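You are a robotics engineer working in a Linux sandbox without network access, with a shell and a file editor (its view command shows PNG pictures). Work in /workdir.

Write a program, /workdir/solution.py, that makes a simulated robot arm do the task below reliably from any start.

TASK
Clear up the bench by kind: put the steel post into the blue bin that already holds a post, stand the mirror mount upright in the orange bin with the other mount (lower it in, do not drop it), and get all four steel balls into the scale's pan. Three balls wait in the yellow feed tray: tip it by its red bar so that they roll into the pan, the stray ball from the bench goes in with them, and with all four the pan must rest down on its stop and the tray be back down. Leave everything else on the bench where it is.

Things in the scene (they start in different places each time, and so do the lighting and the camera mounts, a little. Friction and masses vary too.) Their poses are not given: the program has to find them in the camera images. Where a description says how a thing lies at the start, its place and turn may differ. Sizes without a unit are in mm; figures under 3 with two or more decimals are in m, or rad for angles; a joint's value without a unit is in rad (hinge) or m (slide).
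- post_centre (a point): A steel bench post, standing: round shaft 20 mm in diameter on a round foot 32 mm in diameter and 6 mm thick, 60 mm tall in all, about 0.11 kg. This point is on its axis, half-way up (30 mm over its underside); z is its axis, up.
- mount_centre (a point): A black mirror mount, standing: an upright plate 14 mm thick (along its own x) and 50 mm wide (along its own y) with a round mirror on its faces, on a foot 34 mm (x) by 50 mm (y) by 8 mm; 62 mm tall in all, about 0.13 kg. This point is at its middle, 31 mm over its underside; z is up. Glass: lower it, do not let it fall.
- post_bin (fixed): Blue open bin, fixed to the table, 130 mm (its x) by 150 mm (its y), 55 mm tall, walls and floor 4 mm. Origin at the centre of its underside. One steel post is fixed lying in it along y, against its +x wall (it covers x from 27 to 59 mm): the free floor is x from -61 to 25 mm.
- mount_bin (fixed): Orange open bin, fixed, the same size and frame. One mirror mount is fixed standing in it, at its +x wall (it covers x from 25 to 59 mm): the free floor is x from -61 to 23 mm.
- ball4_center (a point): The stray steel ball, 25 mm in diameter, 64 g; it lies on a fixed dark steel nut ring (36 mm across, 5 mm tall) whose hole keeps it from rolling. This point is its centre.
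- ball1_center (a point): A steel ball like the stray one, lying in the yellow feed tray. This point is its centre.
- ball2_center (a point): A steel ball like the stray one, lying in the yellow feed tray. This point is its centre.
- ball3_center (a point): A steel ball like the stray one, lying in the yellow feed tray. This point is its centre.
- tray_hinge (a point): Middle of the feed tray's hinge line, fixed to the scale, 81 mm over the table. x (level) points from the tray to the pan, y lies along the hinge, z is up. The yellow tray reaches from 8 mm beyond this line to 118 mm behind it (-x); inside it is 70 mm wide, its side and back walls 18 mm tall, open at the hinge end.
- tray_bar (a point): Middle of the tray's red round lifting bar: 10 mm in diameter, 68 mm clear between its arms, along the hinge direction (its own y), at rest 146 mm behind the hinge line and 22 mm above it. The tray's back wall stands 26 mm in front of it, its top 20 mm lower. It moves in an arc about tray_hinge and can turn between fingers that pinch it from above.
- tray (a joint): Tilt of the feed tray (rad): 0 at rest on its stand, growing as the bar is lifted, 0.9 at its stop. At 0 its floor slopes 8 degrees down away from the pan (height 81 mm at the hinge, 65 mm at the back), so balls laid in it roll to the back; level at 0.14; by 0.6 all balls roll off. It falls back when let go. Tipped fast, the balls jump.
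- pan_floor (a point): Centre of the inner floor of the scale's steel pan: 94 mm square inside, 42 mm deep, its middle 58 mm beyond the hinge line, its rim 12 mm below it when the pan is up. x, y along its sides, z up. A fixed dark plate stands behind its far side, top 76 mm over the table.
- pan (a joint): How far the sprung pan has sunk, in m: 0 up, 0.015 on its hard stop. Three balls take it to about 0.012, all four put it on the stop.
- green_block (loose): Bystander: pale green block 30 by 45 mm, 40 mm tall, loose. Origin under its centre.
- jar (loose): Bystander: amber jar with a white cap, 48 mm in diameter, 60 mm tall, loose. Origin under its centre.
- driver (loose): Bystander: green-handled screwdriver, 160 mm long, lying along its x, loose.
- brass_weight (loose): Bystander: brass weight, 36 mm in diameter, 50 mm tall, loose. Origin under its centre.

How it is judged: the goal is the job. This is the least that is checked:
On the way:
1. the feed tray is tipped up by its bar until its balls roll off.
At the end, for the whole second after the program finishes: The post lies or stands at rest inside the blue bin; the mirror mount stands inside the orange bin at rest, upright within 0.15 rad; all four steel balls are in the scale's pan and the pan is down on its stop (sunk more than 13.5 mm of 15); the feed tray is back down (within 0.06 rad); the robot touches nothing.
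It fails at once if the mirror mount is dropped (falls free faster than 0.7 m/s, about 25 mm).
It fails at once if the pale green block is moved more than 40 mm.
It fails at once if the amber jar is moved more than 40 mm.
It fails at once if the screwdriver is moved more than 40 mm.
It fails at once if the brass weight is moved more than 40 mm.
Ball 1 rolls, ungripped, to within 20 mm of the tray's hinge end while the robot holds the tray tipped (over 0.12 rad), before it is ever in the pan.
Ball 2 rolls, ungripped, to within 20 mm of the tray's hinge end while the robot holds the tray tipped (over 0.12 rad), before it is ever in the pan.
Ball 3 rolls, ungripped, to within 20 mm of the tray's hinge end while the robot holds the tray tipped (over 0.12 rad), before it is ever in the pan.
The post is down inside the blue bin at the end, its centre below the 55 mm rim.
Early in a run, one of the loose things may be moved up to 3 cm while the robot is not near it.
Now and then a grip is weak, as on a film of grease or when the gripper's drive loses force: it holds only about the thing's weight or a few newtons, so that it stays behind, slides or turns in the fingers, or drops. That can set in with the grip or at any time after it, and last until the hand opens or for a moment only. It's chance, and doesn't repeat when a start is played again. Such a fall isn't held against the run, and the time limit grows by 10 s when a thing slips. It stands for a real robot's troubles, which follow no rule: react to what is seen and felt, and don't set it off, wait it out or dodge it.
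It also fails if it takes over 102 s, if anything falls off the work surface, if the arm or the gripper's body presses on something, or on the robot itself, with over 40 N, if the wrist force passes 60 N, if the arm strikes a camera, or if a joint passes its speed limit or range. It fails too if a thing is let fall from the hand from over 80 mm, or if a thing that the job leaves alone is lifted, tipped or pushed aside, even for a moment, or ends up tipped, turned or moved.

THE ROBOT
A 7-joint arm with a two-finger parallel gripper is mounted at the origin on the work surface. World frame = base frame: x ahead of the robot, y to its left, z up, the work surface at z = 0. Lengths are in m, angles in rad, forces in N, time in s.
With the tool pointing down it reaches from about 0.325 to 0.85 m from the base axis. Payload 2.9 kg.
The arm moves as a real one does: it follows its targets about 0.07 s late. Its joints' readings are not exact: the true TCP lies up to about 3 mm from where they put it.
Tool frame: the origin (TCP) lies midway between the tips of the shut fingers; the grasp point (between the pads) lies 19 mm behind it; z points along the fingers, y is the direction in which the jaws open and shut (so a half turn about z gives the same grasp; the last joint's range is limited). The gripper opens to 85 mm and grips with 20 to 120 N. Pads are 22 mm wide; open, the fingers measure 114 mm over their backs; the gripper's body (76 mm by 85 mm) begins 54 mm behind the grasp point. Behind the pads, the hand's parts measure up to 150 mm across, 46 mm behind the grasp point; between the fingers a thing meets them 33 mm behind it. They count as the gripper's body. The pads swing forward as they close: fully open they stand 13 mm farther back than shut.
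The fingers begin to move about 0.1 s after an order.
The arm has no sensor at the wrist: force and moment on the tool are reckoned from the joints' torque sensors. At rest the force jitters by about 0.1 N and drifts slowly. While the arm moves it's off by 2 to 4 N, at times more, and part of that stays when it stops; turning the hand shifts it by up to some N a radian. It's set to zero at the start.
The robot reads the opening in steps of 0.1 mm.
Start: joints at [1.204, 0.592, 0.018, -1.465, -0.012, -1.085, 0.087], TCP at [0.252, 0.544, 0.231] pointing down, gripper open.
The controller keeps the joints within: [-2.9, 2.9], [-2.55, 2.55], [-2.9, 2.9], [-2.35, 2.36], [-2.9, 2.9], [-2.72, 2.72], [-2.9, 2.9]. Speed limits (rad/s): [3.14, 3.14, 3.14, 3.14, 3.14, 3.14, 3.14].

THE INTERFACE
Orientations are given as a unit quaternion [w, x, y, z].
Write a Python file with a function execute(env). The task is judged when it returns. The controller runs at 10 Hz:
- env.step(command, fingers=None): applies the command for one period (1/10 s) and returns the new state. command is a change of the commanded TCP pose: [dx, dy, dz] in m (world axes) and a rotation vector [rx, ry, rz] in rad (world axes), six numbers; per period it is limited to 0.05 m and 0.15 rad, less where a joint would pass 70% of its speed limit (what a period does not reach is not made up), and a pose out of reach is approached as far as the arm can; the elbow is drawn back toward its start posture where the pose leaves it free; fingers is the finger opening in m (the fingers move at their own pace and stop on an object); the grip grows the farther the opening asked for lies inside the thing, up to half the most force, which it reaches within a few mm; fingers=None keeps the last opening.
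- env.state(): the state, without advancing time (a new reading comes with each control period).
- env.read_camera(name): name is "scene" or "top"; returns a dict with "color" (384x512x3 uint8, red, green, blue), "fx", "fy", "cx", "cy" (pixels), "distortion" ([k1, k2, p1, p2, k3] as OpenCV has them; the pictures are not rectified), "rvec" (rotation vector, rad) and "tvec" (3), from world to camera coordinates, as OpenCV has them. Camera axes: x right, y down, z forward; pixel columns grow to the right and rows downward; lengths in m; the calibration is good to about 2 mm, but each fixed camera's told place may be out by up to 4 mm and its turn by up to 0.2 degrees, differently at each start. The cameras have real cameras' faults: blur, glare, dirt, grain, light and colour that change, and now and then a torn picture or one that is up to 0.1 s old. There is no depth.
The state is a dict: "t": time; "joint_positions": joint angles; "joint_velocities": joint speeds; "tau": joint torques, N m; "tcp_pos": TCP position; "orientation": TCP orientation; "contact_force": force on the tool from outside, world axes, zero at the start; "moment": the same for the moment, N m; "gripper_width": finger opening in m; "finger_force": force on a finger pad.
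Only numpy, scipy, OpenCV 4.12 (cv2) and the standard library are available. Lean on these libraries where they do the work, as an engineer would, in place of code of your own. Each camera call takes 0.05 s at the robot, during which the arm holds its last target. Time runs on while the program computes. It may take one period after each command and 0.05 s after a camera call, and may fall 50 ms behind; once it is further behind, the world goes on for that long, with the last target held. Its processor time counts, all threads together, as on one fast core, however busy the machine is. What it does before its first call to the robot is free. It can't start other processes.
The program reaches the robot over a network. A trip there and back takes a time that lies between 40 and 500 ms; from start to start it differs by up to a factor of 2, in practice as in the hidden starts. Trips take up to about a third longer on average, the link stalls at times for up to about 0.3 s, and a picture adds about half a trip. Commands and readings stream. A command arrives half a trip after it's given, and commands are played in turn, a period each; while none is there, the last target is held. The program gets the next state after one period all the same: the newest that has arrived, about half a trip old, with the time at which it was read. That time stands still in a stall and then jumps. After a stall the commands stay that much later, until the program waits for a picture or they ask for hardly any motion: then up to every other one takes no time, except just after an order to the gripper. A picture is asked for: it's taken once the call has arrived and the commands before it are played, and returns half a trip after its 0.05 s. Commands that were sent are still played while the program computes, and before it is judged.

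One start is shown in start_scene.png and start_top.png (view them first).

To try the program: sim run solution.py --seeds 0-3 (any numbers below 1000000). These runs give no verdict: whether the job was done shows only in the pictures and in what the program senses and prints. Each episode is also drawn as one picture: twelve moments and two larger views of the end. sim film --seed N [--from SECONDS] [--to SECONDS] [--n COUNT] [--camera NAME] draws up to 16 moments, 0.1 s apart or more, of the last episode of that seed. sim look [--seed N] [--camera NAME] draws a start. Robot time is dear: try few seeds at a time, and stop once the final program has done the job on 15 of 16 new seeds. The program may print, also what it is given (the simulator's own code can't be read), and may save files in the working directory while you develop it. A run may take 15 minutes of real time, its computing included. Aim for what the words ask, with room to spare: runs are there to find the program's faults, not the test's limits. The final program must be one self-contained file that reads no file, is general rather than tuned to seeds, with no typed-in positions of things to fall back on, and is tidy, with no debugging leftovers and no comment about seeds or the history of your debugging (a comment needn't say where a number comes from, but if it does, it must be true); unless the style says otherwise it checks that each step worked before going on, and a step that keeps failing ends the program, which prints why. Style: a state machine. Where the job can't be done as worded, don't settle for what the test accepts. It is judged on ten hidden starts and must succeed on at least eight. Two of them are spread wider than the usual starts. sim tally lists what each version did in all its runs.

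View /workdir/start_scene.png

View /workdir/start_top.png

```bash
cd /workdir; ls -la; sim --help; sim run --help; sim look --help; sim film --help; nproc; python3 -V
```

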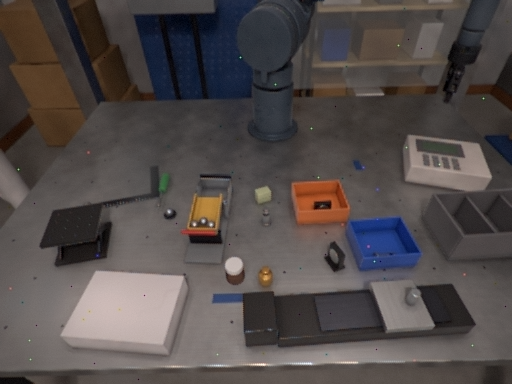

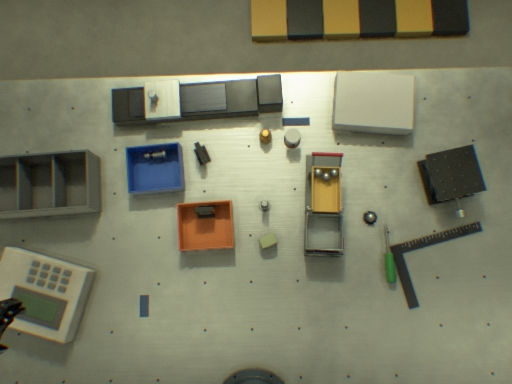

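```text
total 500
drwxr-xr-x  3 agent agent   4096 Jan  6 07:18 .
drwxr-xr-x 23 root  root    4096 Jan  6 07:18 ..
drwxr-xr-x  2 agent agent   4096 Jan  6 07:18 pics
-rw-r--r--  1 agent agent 254880 Jan  1  1970 start_scene.png
-rw-r--r--  1 agent agent 239364 Jan  1  1970 start_top.png
usage: sim [-h] {run,look,film,tally} ...

positional arguments:
  {run,look,film,tally}

options:
  -h, --help            show this help message and exit
usage: sim run [-h] [--seeds SEEDS] [--film] program

positional arguments:
  program

options:
  -h, --help     show this help message and exit
  --seeds SEEDS
  --film
usage: sim look [-h] [--seed SEED] [--camera CAMERA]

options:
  -h, --help       show this help message and exit
  --seed SEED
  --camera CAMERA
usage: sim film [-h] [--seed SEED] [--from START] [--to STOP] [--n N]
                [--camera CAMERA]

options:
  -h, --help       show this help message and exit
  --seed SEED
  --from START
  --to STOP
  --n N
  --camera CAMERA
4
Python 3.13.15
```

```bash
cd /workdir; time sim look --seed 1; sim look --seed 1 --camera top; ls -la pics; python3 -c "
import cv2
for n in ['top','scene']:
    im=cv2.imread(f'start_{n}.png')
    c=im[110:300,110:420] if n=='top' else im[150:310,140:440]
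    cv2.imwrite(f'/tmp/{n}.png',cv2.resize(c,None,fx=5,fy=5,interpolation=cv2.INTER_CUBIC))
"; python3 -c "import matplotlib" ; pip list 2>/dev/null
```

View /tmp/top.png

View /tmp/scene.png

```text
picture: /workdir/pics/look_1.png
picture: /workdir/pics/look_2.png
total 496
drwxr-xr-x 2 agent agent   4096 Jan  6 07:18 .
drwxr-xr-x 3 agent agent   4096 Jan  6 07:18 ..
-rw-r--r-- 1 agent agent 261333 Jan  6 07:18 look_1.png
-rw-r--r-- 1 agent agent 235095 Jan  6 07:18 look_2.png

real	0m2.335s
user	0m0.025s
sys	0m0.000s
Traceback (most recent call last):
  File "<string>", line 1, in <module>
    import matplotlib
ModuleNotFoundError: No module named 'matplotlib'
```

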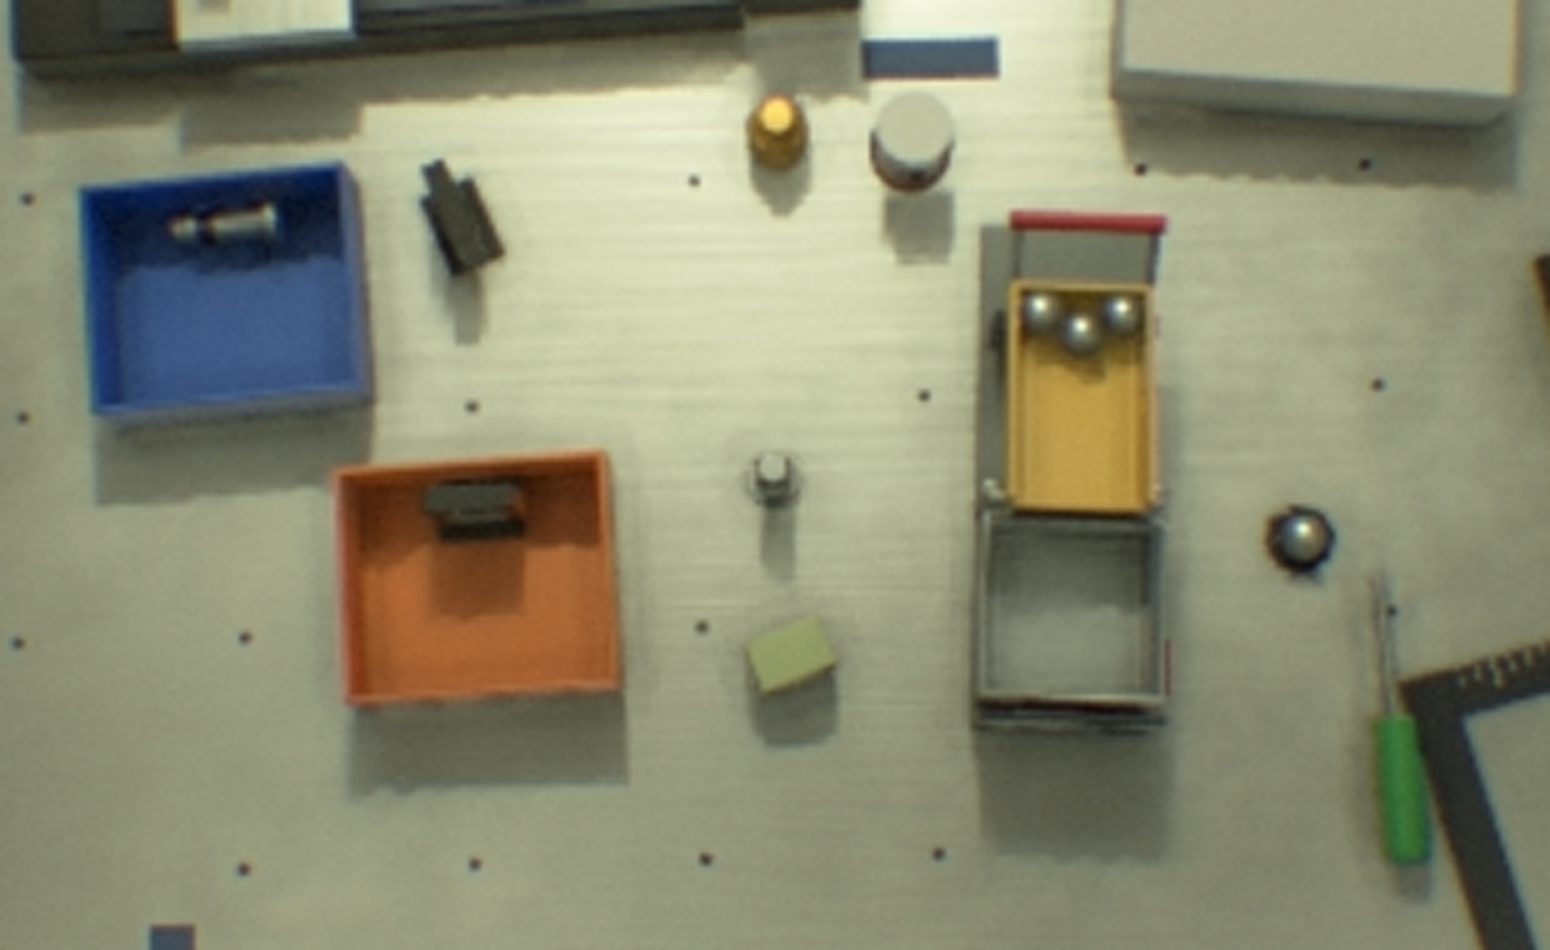

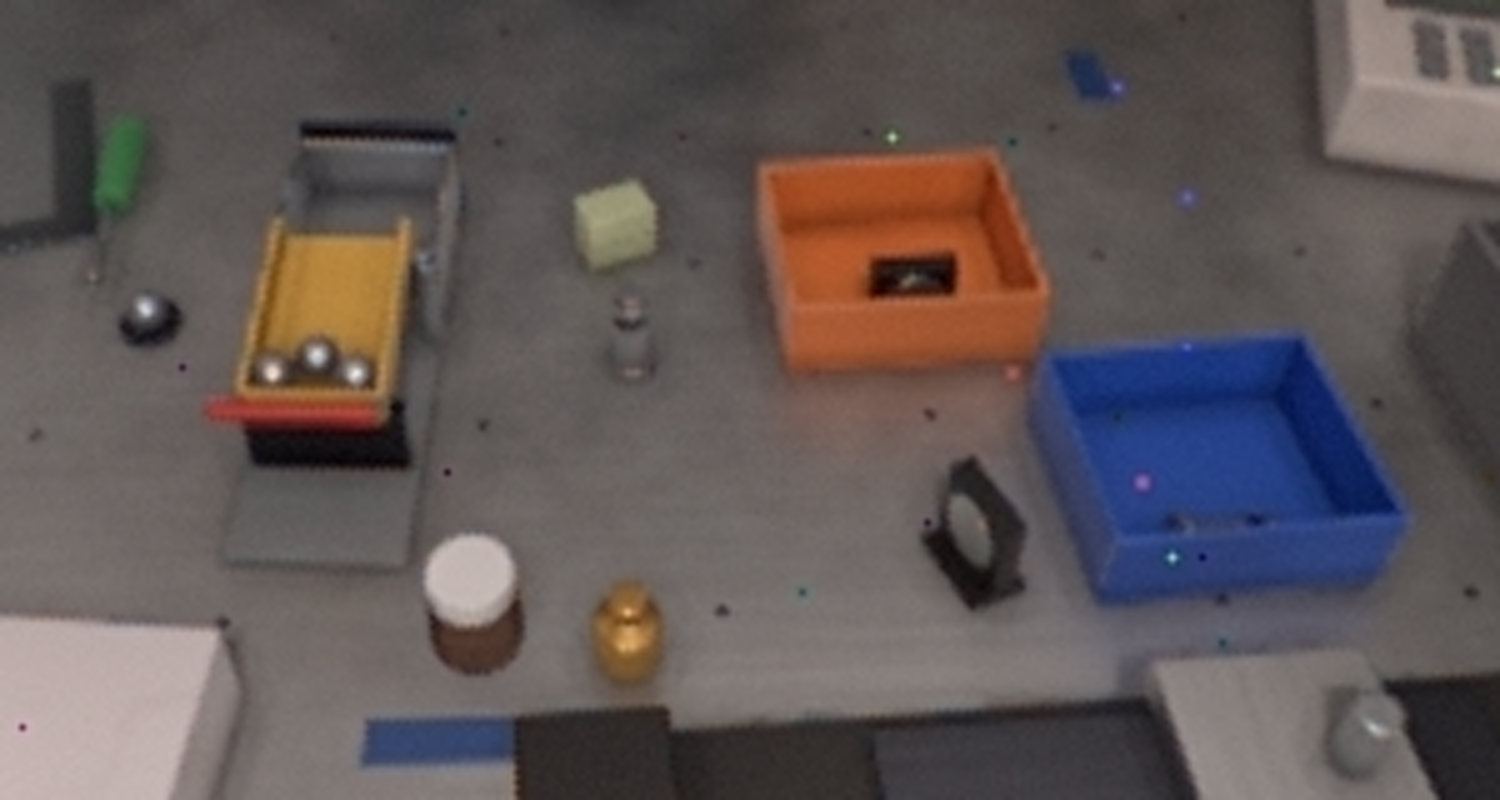

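```bash
cd /workdir; mkdir -p looks; for s in $(seq 0 23); do for c in top scene; do p=$(sim look --seed $s --camera $c | awk '{print $2}'); cp $p looks/${c}_$s.png; done; done; python3 -c "
import cv2,numpy as np
for c in ['top','scene']:
  for k in range(2):
    ims=[cv2.imread(f'looks/{c}_{s}.png') for s in range(12*k,12*k+12)]
    print(ims[0].shape)
    cv2.imwrite(f'/tmp/{c}{k}.png',np.vstack([np.hstack(ims[i*4:i*4+4]) for i in range(3)]))
"; sim tally
```

View /tmp/top0.png

View /tmp/scene0.png

View /tmp/top1.png

View /tmp/scene1.png

```text
(384, 512, 3)
(384, 512, 3)
(384, 512, 3)
(384, 512, 3)
no runs yet
```

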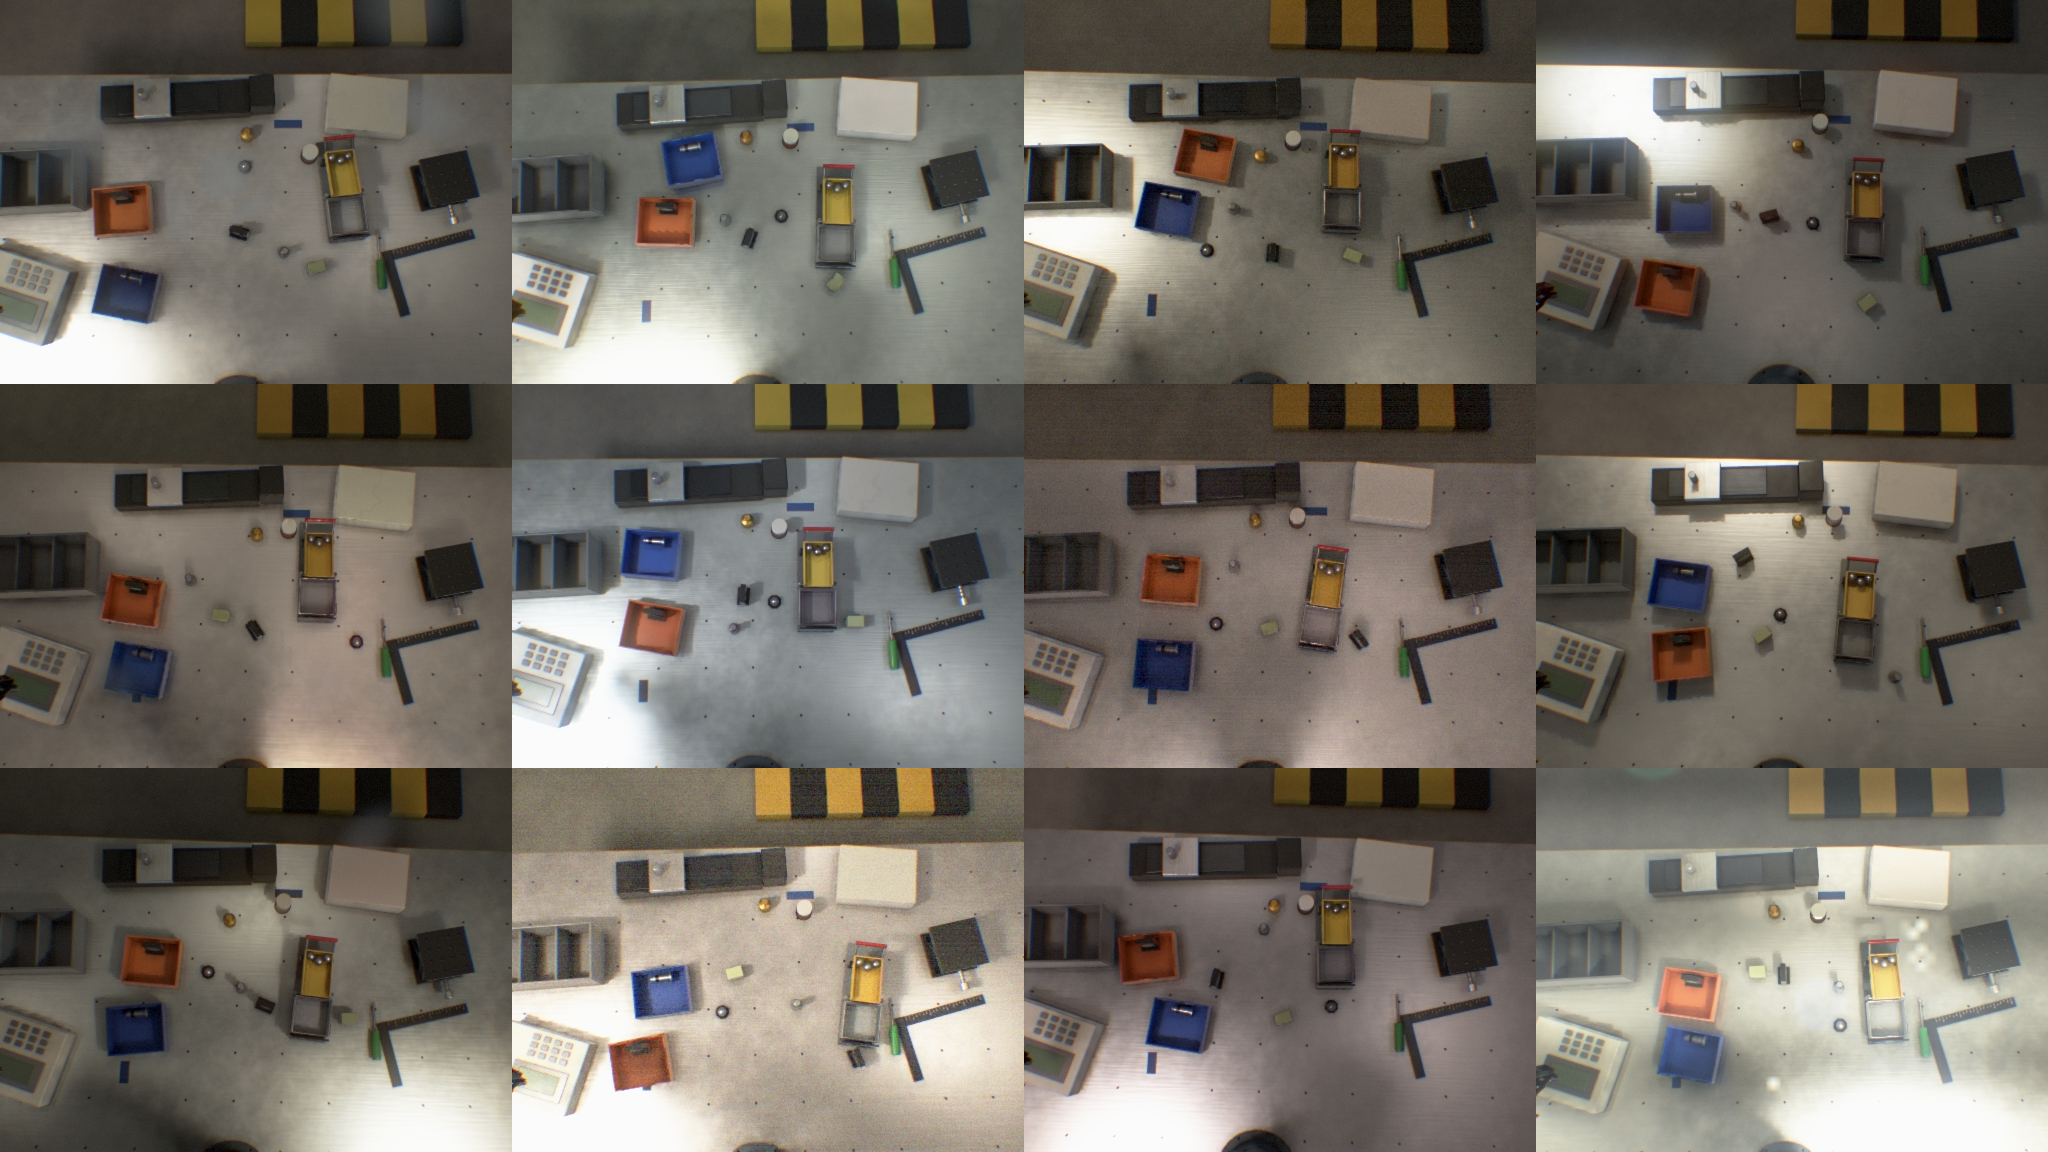

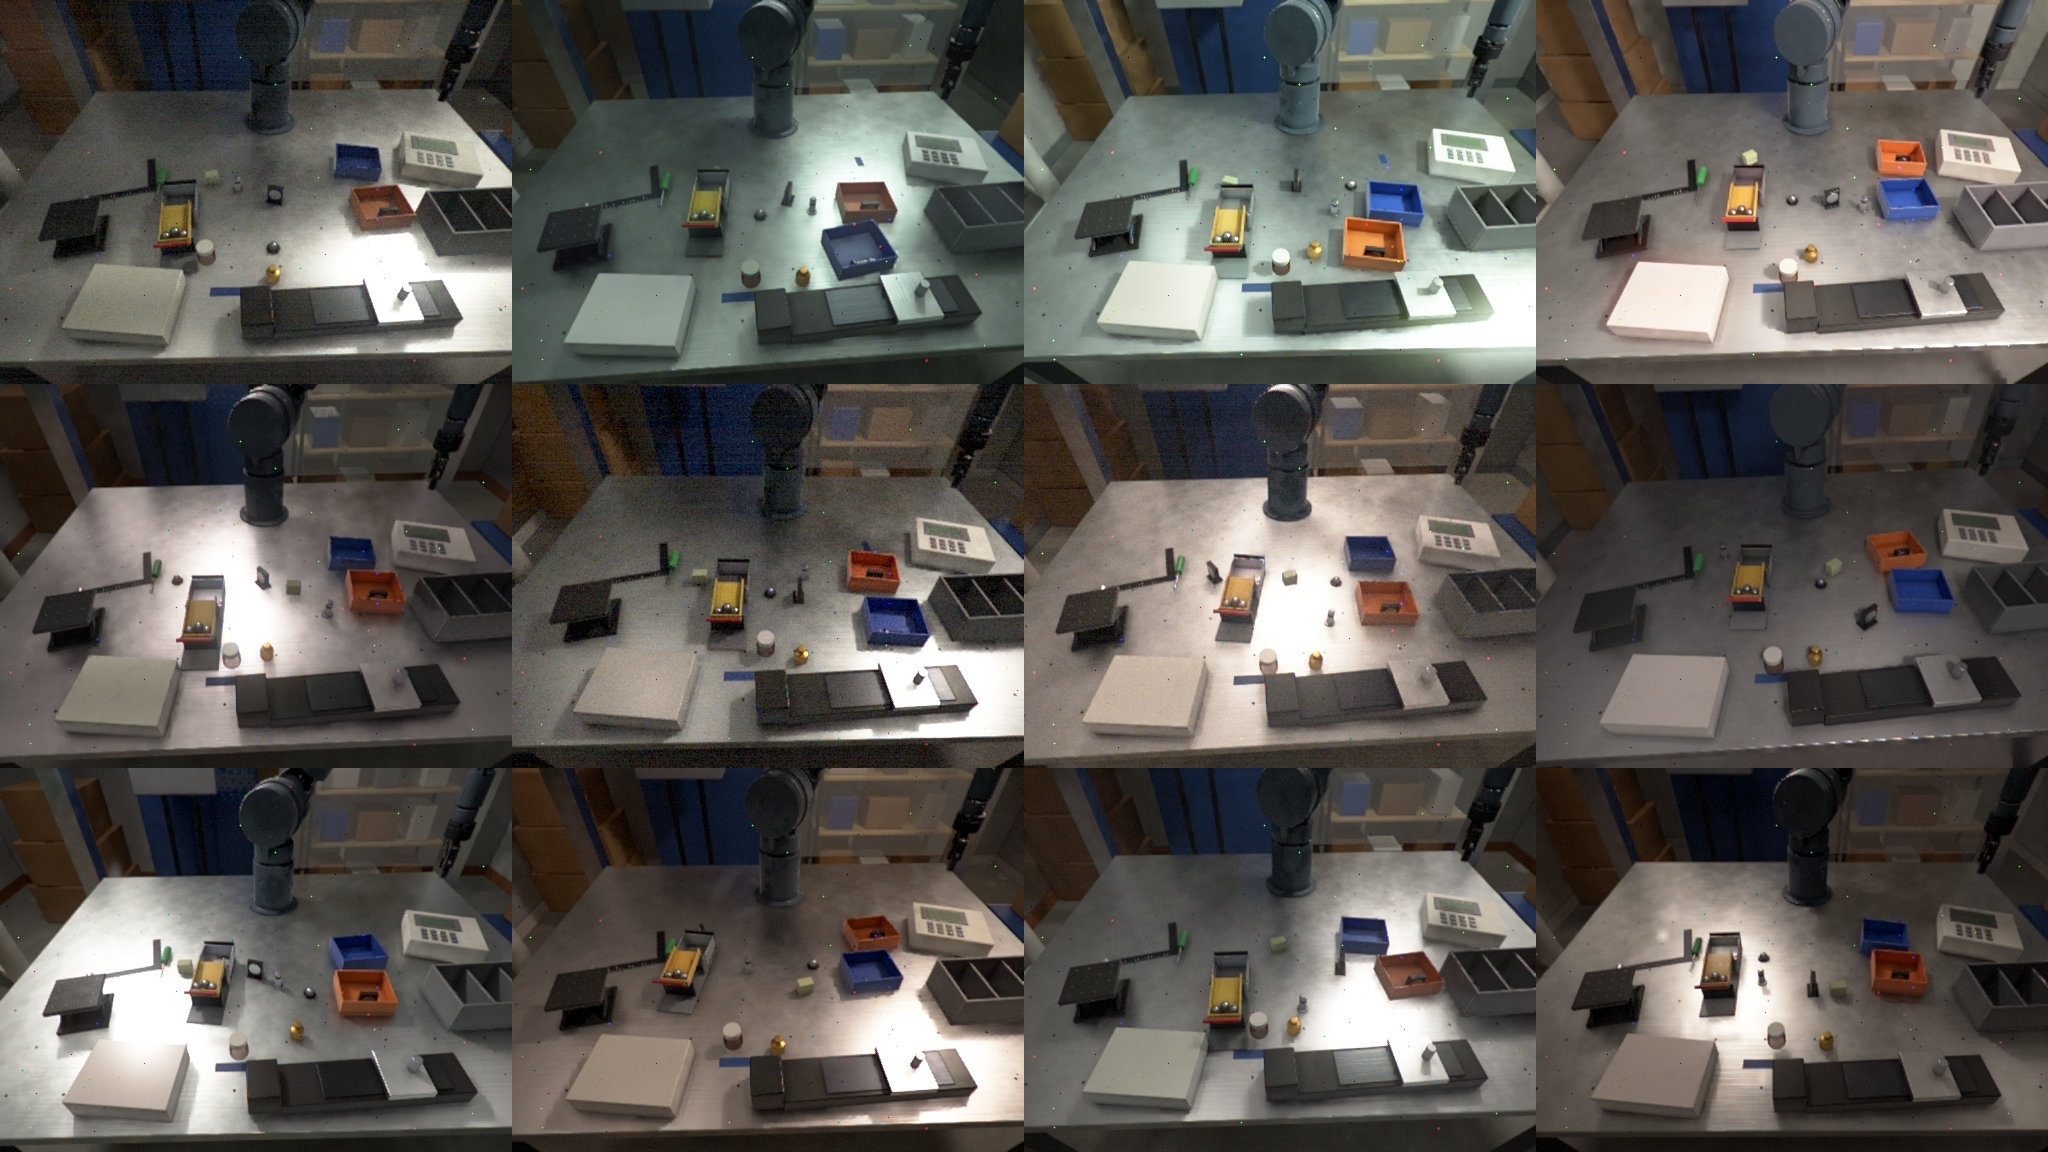

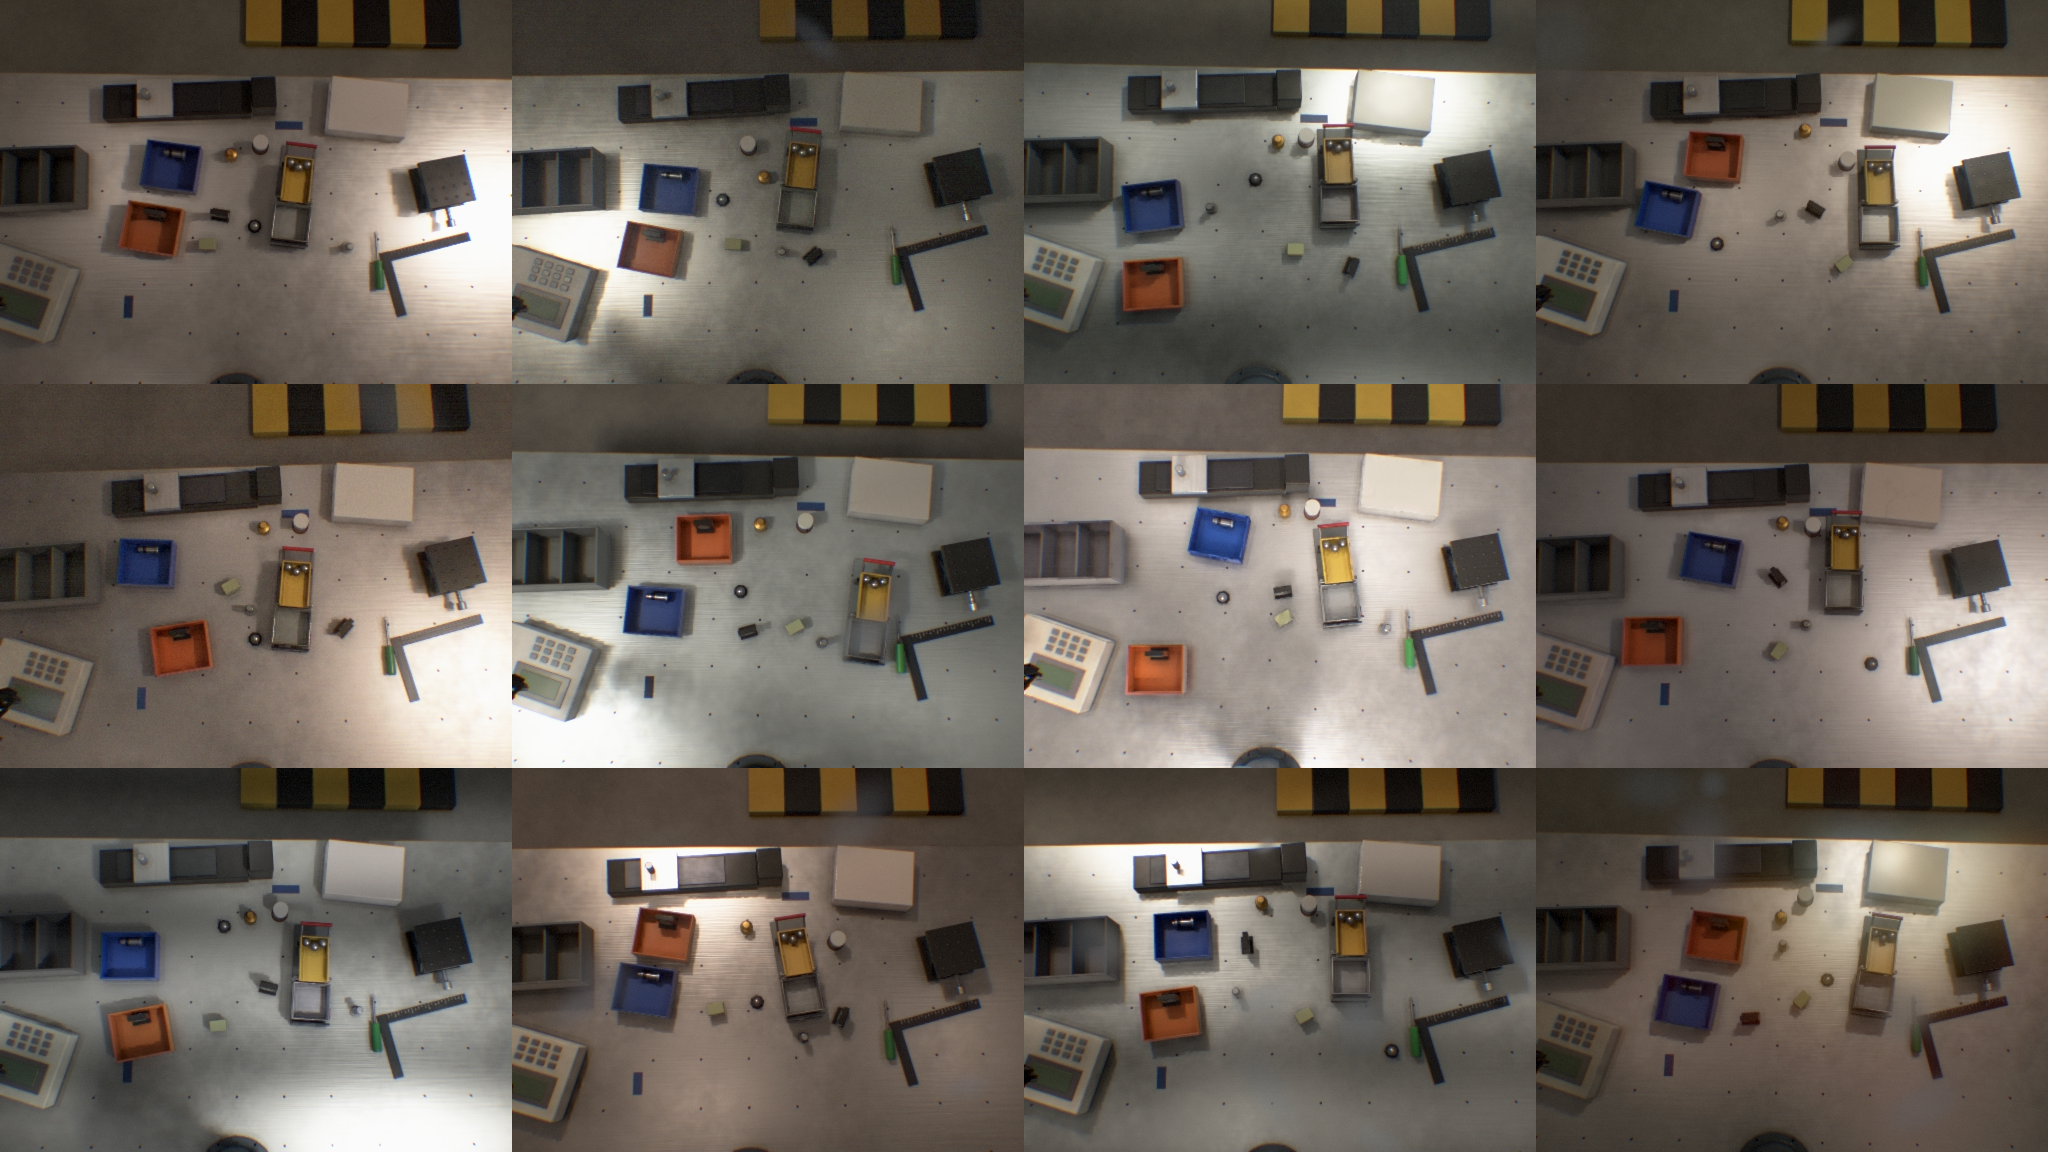

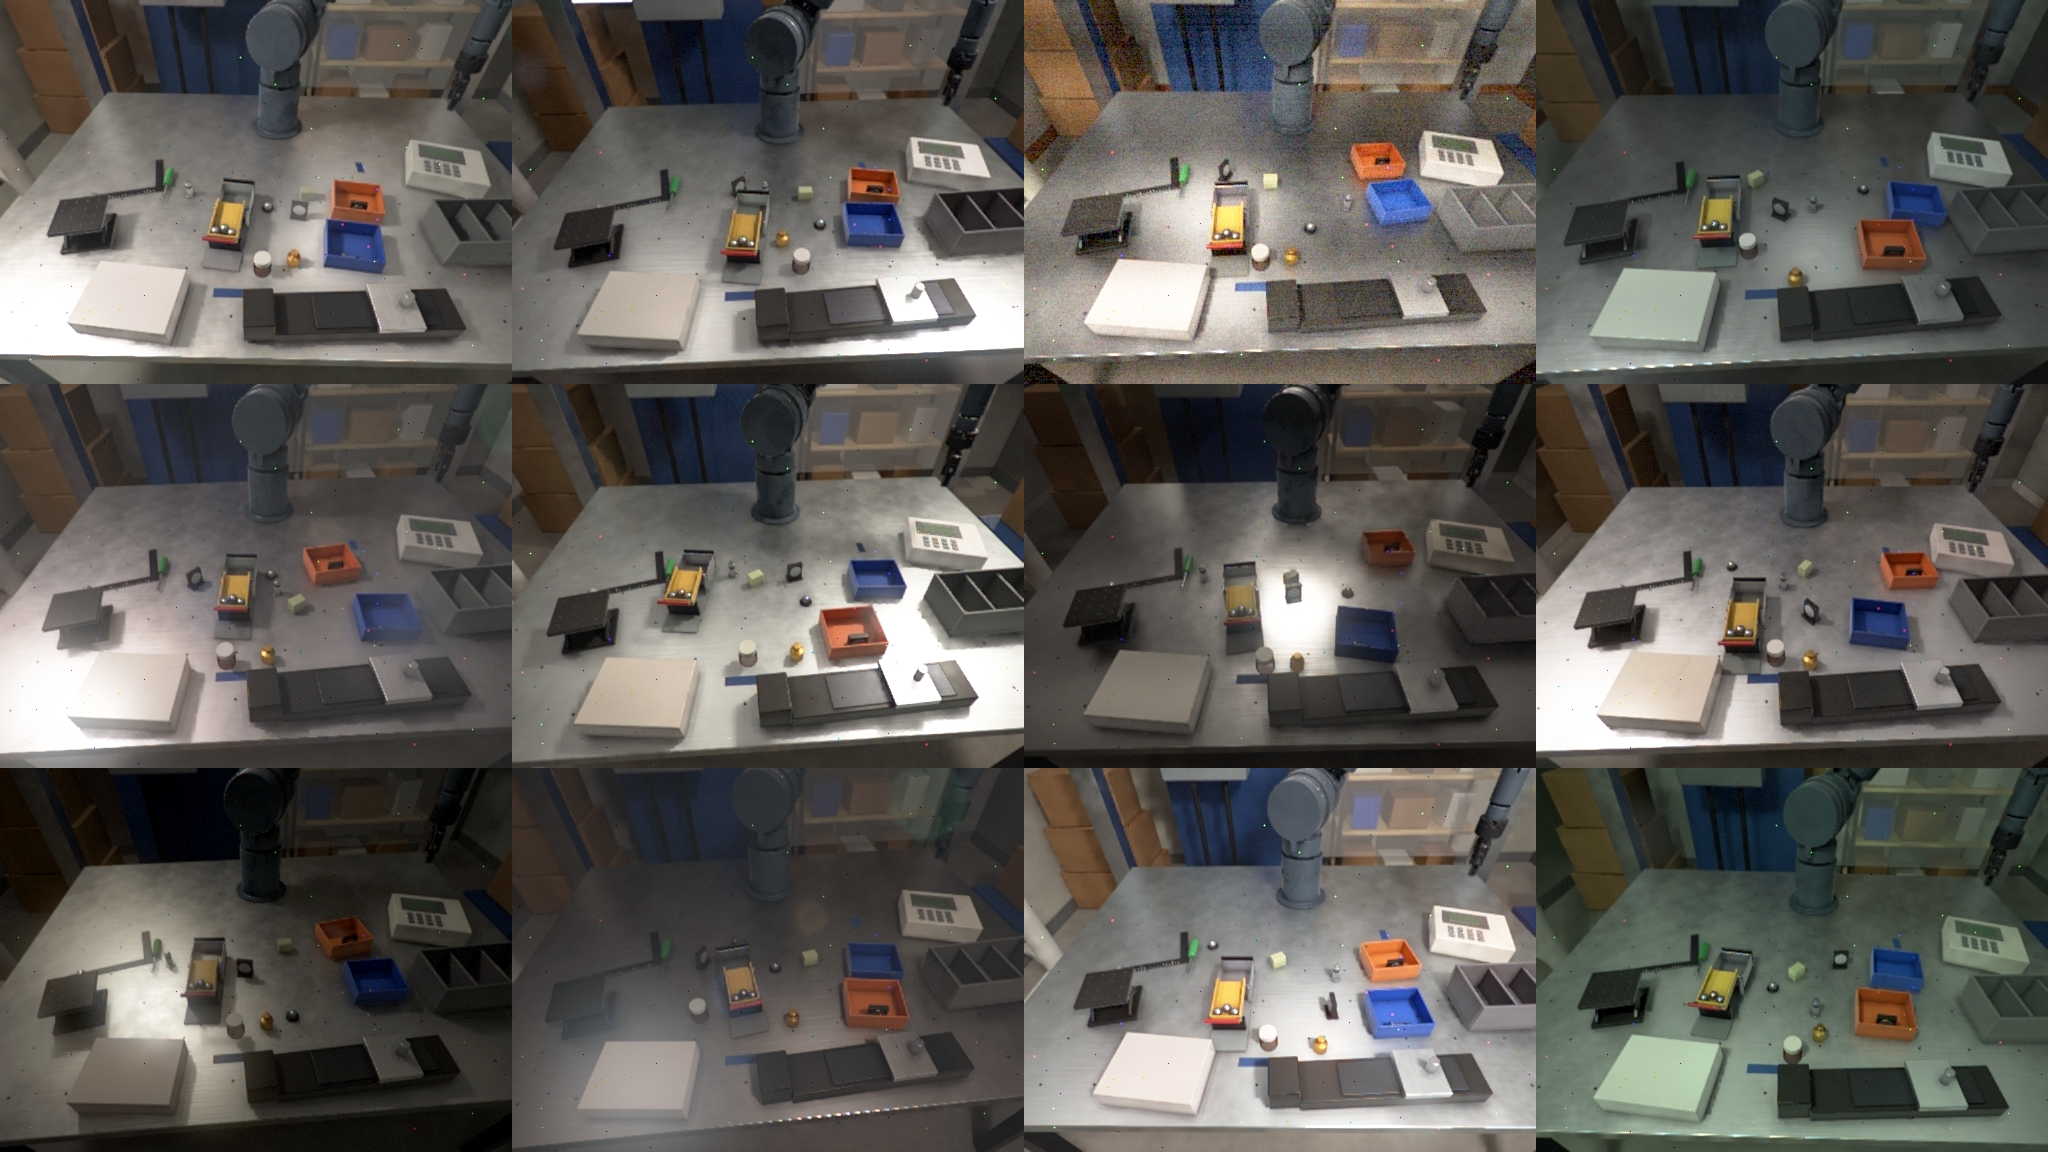

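```bash
cd /workdir; mkdir -p data; cat > cap.py <<'E'
import pickle, time, os, numpy as np
def execute(env):
    out=[]
    for k in range(3):
        for c in ('top','scene'):
            d=env.read_camera(c); d['name']=c; d['t']=env.state()['t']; out.append(d)
    print([round(d['t'],2) for d in out])
    n=len([f for f in os.listdir('/workdir/data') if f.startswith('cap')])
    if n==0:
        for d in out[:2]: print({k:v for k,v in d.items() if k!='color'})
        print(env.state())
    pickle.dump(out,open('/workdir/data/cap_%d.pkl'%time.time_ns(),'wb'))
E
time sim run cap.py --seeds 0-3; ls data; sim tally
```

```text
seed 0: ran (3.67 s)
  peaks (forces smoothed over 0.04 s; joint_speed as a share of its limit): {'wrist_N': 0.15, 'joint_speed': 0.0}
  printed:
    [0.27, 0.71, 1.06, 1.48, 1.82, 2.25]
seed 1: ran (2.7 s)
  peaks (forces smoothed over 0.04 s; joint_speed as a share of its limit): {'wrist_N': 0.15, 'joint_speed': 0.0}
  printed:
    [0.17, 0.38, 0.59, 0.83, 1.11, 1.32]
seed 2: ran (2.73 s)
  peaks (forces smoothed over 0.04 s; joint_speed as a share of its limit): {'wrist_N': 0.15, 'joint_speed': 0.0}
  printed:
    [0.24, 0.47, 0.67, 0.92, 1.12, 1.37]
    {'fx': 487.46666666666664, 'fy': 487.46666666666664, 'cx': 261.68666666666667, 'cy': 202.38, 'distortion': array([-0.0038,  0.    ,  0.    ,  0.    ,  0.    ]), 'rvec': array([ 2.15992533, -2.12892029,  0.20680721]), 'tvec': array([-0.0717239 ,  0.56612653,  1.30074803]), 'name': 'top', 't': 0.2417}
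    {'fx': 309.08000000000004, 'fy': 308.648, 'cx': 260.764, 'cy': 198.948, 'distortion': array([0., 0., 0., 0., 0.]), 'rvec': array([ 1.77362336,  1.73703811, -0.75135953]), 'tvec': array([ 0.05675717, -0.33888428,  1.34875733]), 'name': 'scene', 't': 0.475}
    {'t': 1.3667, 'joint_positions': array([ 1.20359772,  0.59190631,  0.01993255, -1.471299  , -0.01051876,
           -1.08487766,  0.08720507]), 'joint_velocities': array([ 0.00010513,  0.00072653,  0.00229343,  0.0007056 ,  0.00246978,
           -0.00182474, -0.00058268]), 'tau': array([ 5.98284403e-01, -1.26244187e+02, -6.36824638e+00,  2.25956992e+01,
           -1.61345457e+00, -1.54144006e-02, -4.24357177e-02]), 'tcp_pos': array([0.24988425, 0.5418601 , 0.22894828]), 'orientation': array([ 0.00120858,  0.84246247,  0.53874484, -0.0030867 ]), 'contact_force': array([ 0.50164148, -0.95873201,  0.50385591]), 'moment': array([ 0.02728478, -0.02048194, -0.03819931]), 'finger_force': 0.0, 'gripper_width': 0.08537600000000001}
seed 3: ran (3.26 s)
  peaks (forces smoothed over 0.04 s; joint_speed as a share of its limit): {'wrist_N': 0.15, 'joint_speed': 0.0}
  printed:
    [0.24, 0.53, 0.87, 1.21, 1.55, 1.87]
4 run
cap_1799220007360972367.pkl
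cap_1799220007389132927.pkl
cap_1799220007686834640.pkl
cap_1799220008424156578.pkl
version 1, cap.py: 4 runs, on seeds 0-3; peak wrist force 0 N, highest fall 0 mm, largest shift of a thing to be left alone 0 mm
The program as it stands hasn't run.

real	0m7.454s
user	0m0.022s
sys	0m0.004s
```

```bash
cd /workdir; sim run cap.py --seeds 4-31 | grep -E "^seed" | tr '\n' ' '; for s in $(seq 24 31); do for c in top scene; do p=$(sim look --seed $s --camera $c | awk '{print $2}'); cp $p looks/${c}_$s.png; done; done
cat > ren.py <<'E'
import pickle,glob,cv2,numpy as np,os
L={int(f.split('_')[1][:-4]):cv2.imread(f)[...,::-1] for f in glob.glob('looks/top_*.png')}
def f(i):
    g=cv2.GaussianBlur(i.astype(np.float32).mean(2),(0,0),2); g=g-cv2.GaussianBlur(g,(0,0),10); return g/np.linalg.norm(g)
F={s:f(i) for s,i in L.items()}
for p in glob.glob('data/cap_*.pkl'):
    o=pickle.load(open(p,'rb')); a=f(o[0]['color'])
    sc={s:(a*b).sum() for s,b in F.items()}; s=max(sc,key=sc.get)
    os.rename(p,f'data/s{s}.pkl')
    R=cv2.Rodrigues(o[0]['rvec'])[0]; R2=cv2.Rodrigues(o[1]['rvec'])[0]
    print(s,round(sc[s],2),(-R.T@o[0]['tvec']).round(3),(-R2.T@o[1]['tvec']).round(3),o[0]['fx'],o[0]['distortion'][0],o[1]['fx'],round(o[-1]['t'],2))
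E
python3 ren.py | sort -n
```

```text
seed 4: ran (3.12 s) seed 5: ran (2.8 s) seed 6: ran (2.99 s) seed 7: ran (2.84 s) seed 8: ran (3.05 s) seed 9: ran (3.47 s) seed 10: ran (3.41 s) seed 11: ran (2.86 s) seed 12: ran (2.73 s) seed 13: ran (2.92 s) seed 14: ran (3.35 s) seed 15: ran (3.64 s) seed 16: ran (3.6 s) seed 17: ran (3.65 s) seed 18: ran (3.03 s) seed 19: ran (3.13 s) seed 20: ran (2.72 s) seed 21: ran (3.48 s) seed 22: ran (2.78 s) seed 23: ran (3.39 s) seed 24: ran (3.43 s) seed 25: ran (2.85 s) seed 26: ran (2.73 s) seed 27: ran (3.52 s) seed 28: ran (2.85 s) seed 29: ran (3.03 s) seed 30: ran (2.72 s) seed 31: ran (3.17 s) 0 1.0 [ 0.347 -0.06   1.351] [ 1.182 -0.066  0.713] 487.46666666666664 -0.0038 309.08000000000004 2.25
1 1.0 [ 0.331 -0.05   1.374] [ 1.184 -0.09   0.678] 487.46666666666664 -0.0038 309.08000000000004 1.32
2 1.0 [ 0.341 -0.033  1.379] [ 1.201 -0.06   0.7  ] 487.46666666666664 -0.0038 309.08000000000004 1.37
3 1.0 [ 0.355 -0.049  1.378] [ 1.201 -0.077  0.702] 487.46666666666664 -0.0038 309.08000000000004 1.87
4 1.0 [ 0.334 -0.062  1.376] [ 1.198 -0.051  0.7  ] 487.46666666666664 -0.0038 309.08000000000004 1.74
5 1.0 [ 0.342 -0.038  1.364] [ 1.188 -0.08   0.701] 487.46666666666664 -0.0038 309.08000000000004 1.43
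6 0.99 [ 0.37  -0.065  1.365] [ 1.184 -0.075  0.707] 487.46666666666664 -0.0038 309.08000000000004 1.62
7 1.0 [ 0.331 -0.058  1.356] [ 1.175 -0.083  0.677] 487.46666666666664 -0.0038 309.08000000000004 1.48
8 1.0 [ 0.362 -0.04   1.369] [ 1.213 -0.068  0.676] 487.46666666666664 -0.0038 309.08000000000004 1.68
9 1.0 [ 0.34  -0.051  1.377] [ 1.191 -0.06   0.687] 487.46666666666664 -0.0038 309.08000000000004 2.08
10 1.0 [ 0.368 -0.056  1.382] [ 1.186 -0.062  0.698] 487.46666666666664 -0.0038 309.08000000000004 2.02
11 0.95 [ 0.339 -0.057  1.383] [ 1.177 -0.05   0.7  ] 487.46666666666664 -0.0038 309.08000000000004 1.49
12 1.0 [ 0.351 -0.041  1.365] [ 1.188 -0.062  0.712] 487.46666666666664 -0.0038 309.08000000000004 1.38
13 1.0 [ 0.366 -0.053  1.378] [ 1.208 -0.068  0.703] 487.46666666666664 -0.0038 309.08000000000004 1.55
14 0.99 [ 0.363 -0.051  1.37 ] [ 1.201 -0.077  0.694] 487.46666666666664 -0.0038 309.08000000000004 1.95
15 1.0 [ 0.338 -0.045  1.377] [ 1.185 -0.091  0.687] 487.46666666666664 -0.0038 309.08000000000004 2.23
16 1.0 [ 0.342 -0.071  1.374] [ 1.206 -0.07   0.689] 487.46666666666664 -0.0038 309.08000000000004 2.17
17 1.0 [ 0.37  -0.038  1.363] [ 1.194 -0.083  0.699] 487.46666666666664 -0.0038 309.08000000000004 2.25
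18 1.0 [ 0.351 -0.066  1.376] [ 1.194 -0.064  0.682] 487.46666666666664 -0.0038 309.08000000000004 1.62
19 1.0 [ 0.363 -0.058  1.374] [ 1.211 -0.075  0.69 ] 487.46666666666664 -0.0038 309.08000000000004 1.74
20 0.92 [ 0.364 -0.032  1.377] [ 1.195 -0.081  0.715] 487.46666666666664 -0.0038 309.08000000000004 1.36
21 1.0 [ 0.363 -0.033  1.361] [ 1.184 -0.085  0.713] 487.46666666666664 -0.0038 309.08000000000004 2.08
22 0.99 [ 0.337 -0.061  1.349] [ 1.196 -0.051  0.709] 487.46666666666664 -0.0038 309.08000000000004 1.42
23 1.0 [ 0.354 -0.045  1.385] [ 1.189 -0.063  0.692] 487.46666666666664 -0.0038 309.08000000000004 1.98
24 1.0 [ 0.354 -0.031  1.366] [ 1.196 -0.072  0.678] 487.46666666666664 -0.0038 309.08000000000004 2.03
25 1.0 [ 0.339 -0.065  1.382] [ 1.19  -0.054  0.701] 487.46666666666664 -0.0038 309.08000000000004 1.48
26 1.0 [ 0.37  -0.037  1.382] [ 1.193 -0.082  0.689] 487.46666666666664 -0.0038 309.08000000000004 1.37
27 1.0 [ 0.34  -0.033  1.379] [ 1.2   -0.052  0.7  ] 487.46666666666664 -0.0038 309.08000000000004 2.1
28 1.0 [ 0.364 -0.057  1.38 ] [ 1.179 -0.048  0.676] 487.46666666666664 -0.0038 309.08000000000004 1.47
29 1.0 [ 0.366 -0.065  1.354] [ 1.21  -0.077  0.703] 487.46666666666664 -0.0038 309.08000000000004 1.67
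30 1.0 [ 0.348 -0.066  1.353] [ 1.181 -0.078  0.689] 487.46666666666664 -0.0038 309.08000000000004 1.34
31 1.0 [ 0.342 -0.037  1.377] [ 1.188 -0.076  0.698] 487.46666666666664 -0.0038 309.08000000000004 1.79
```

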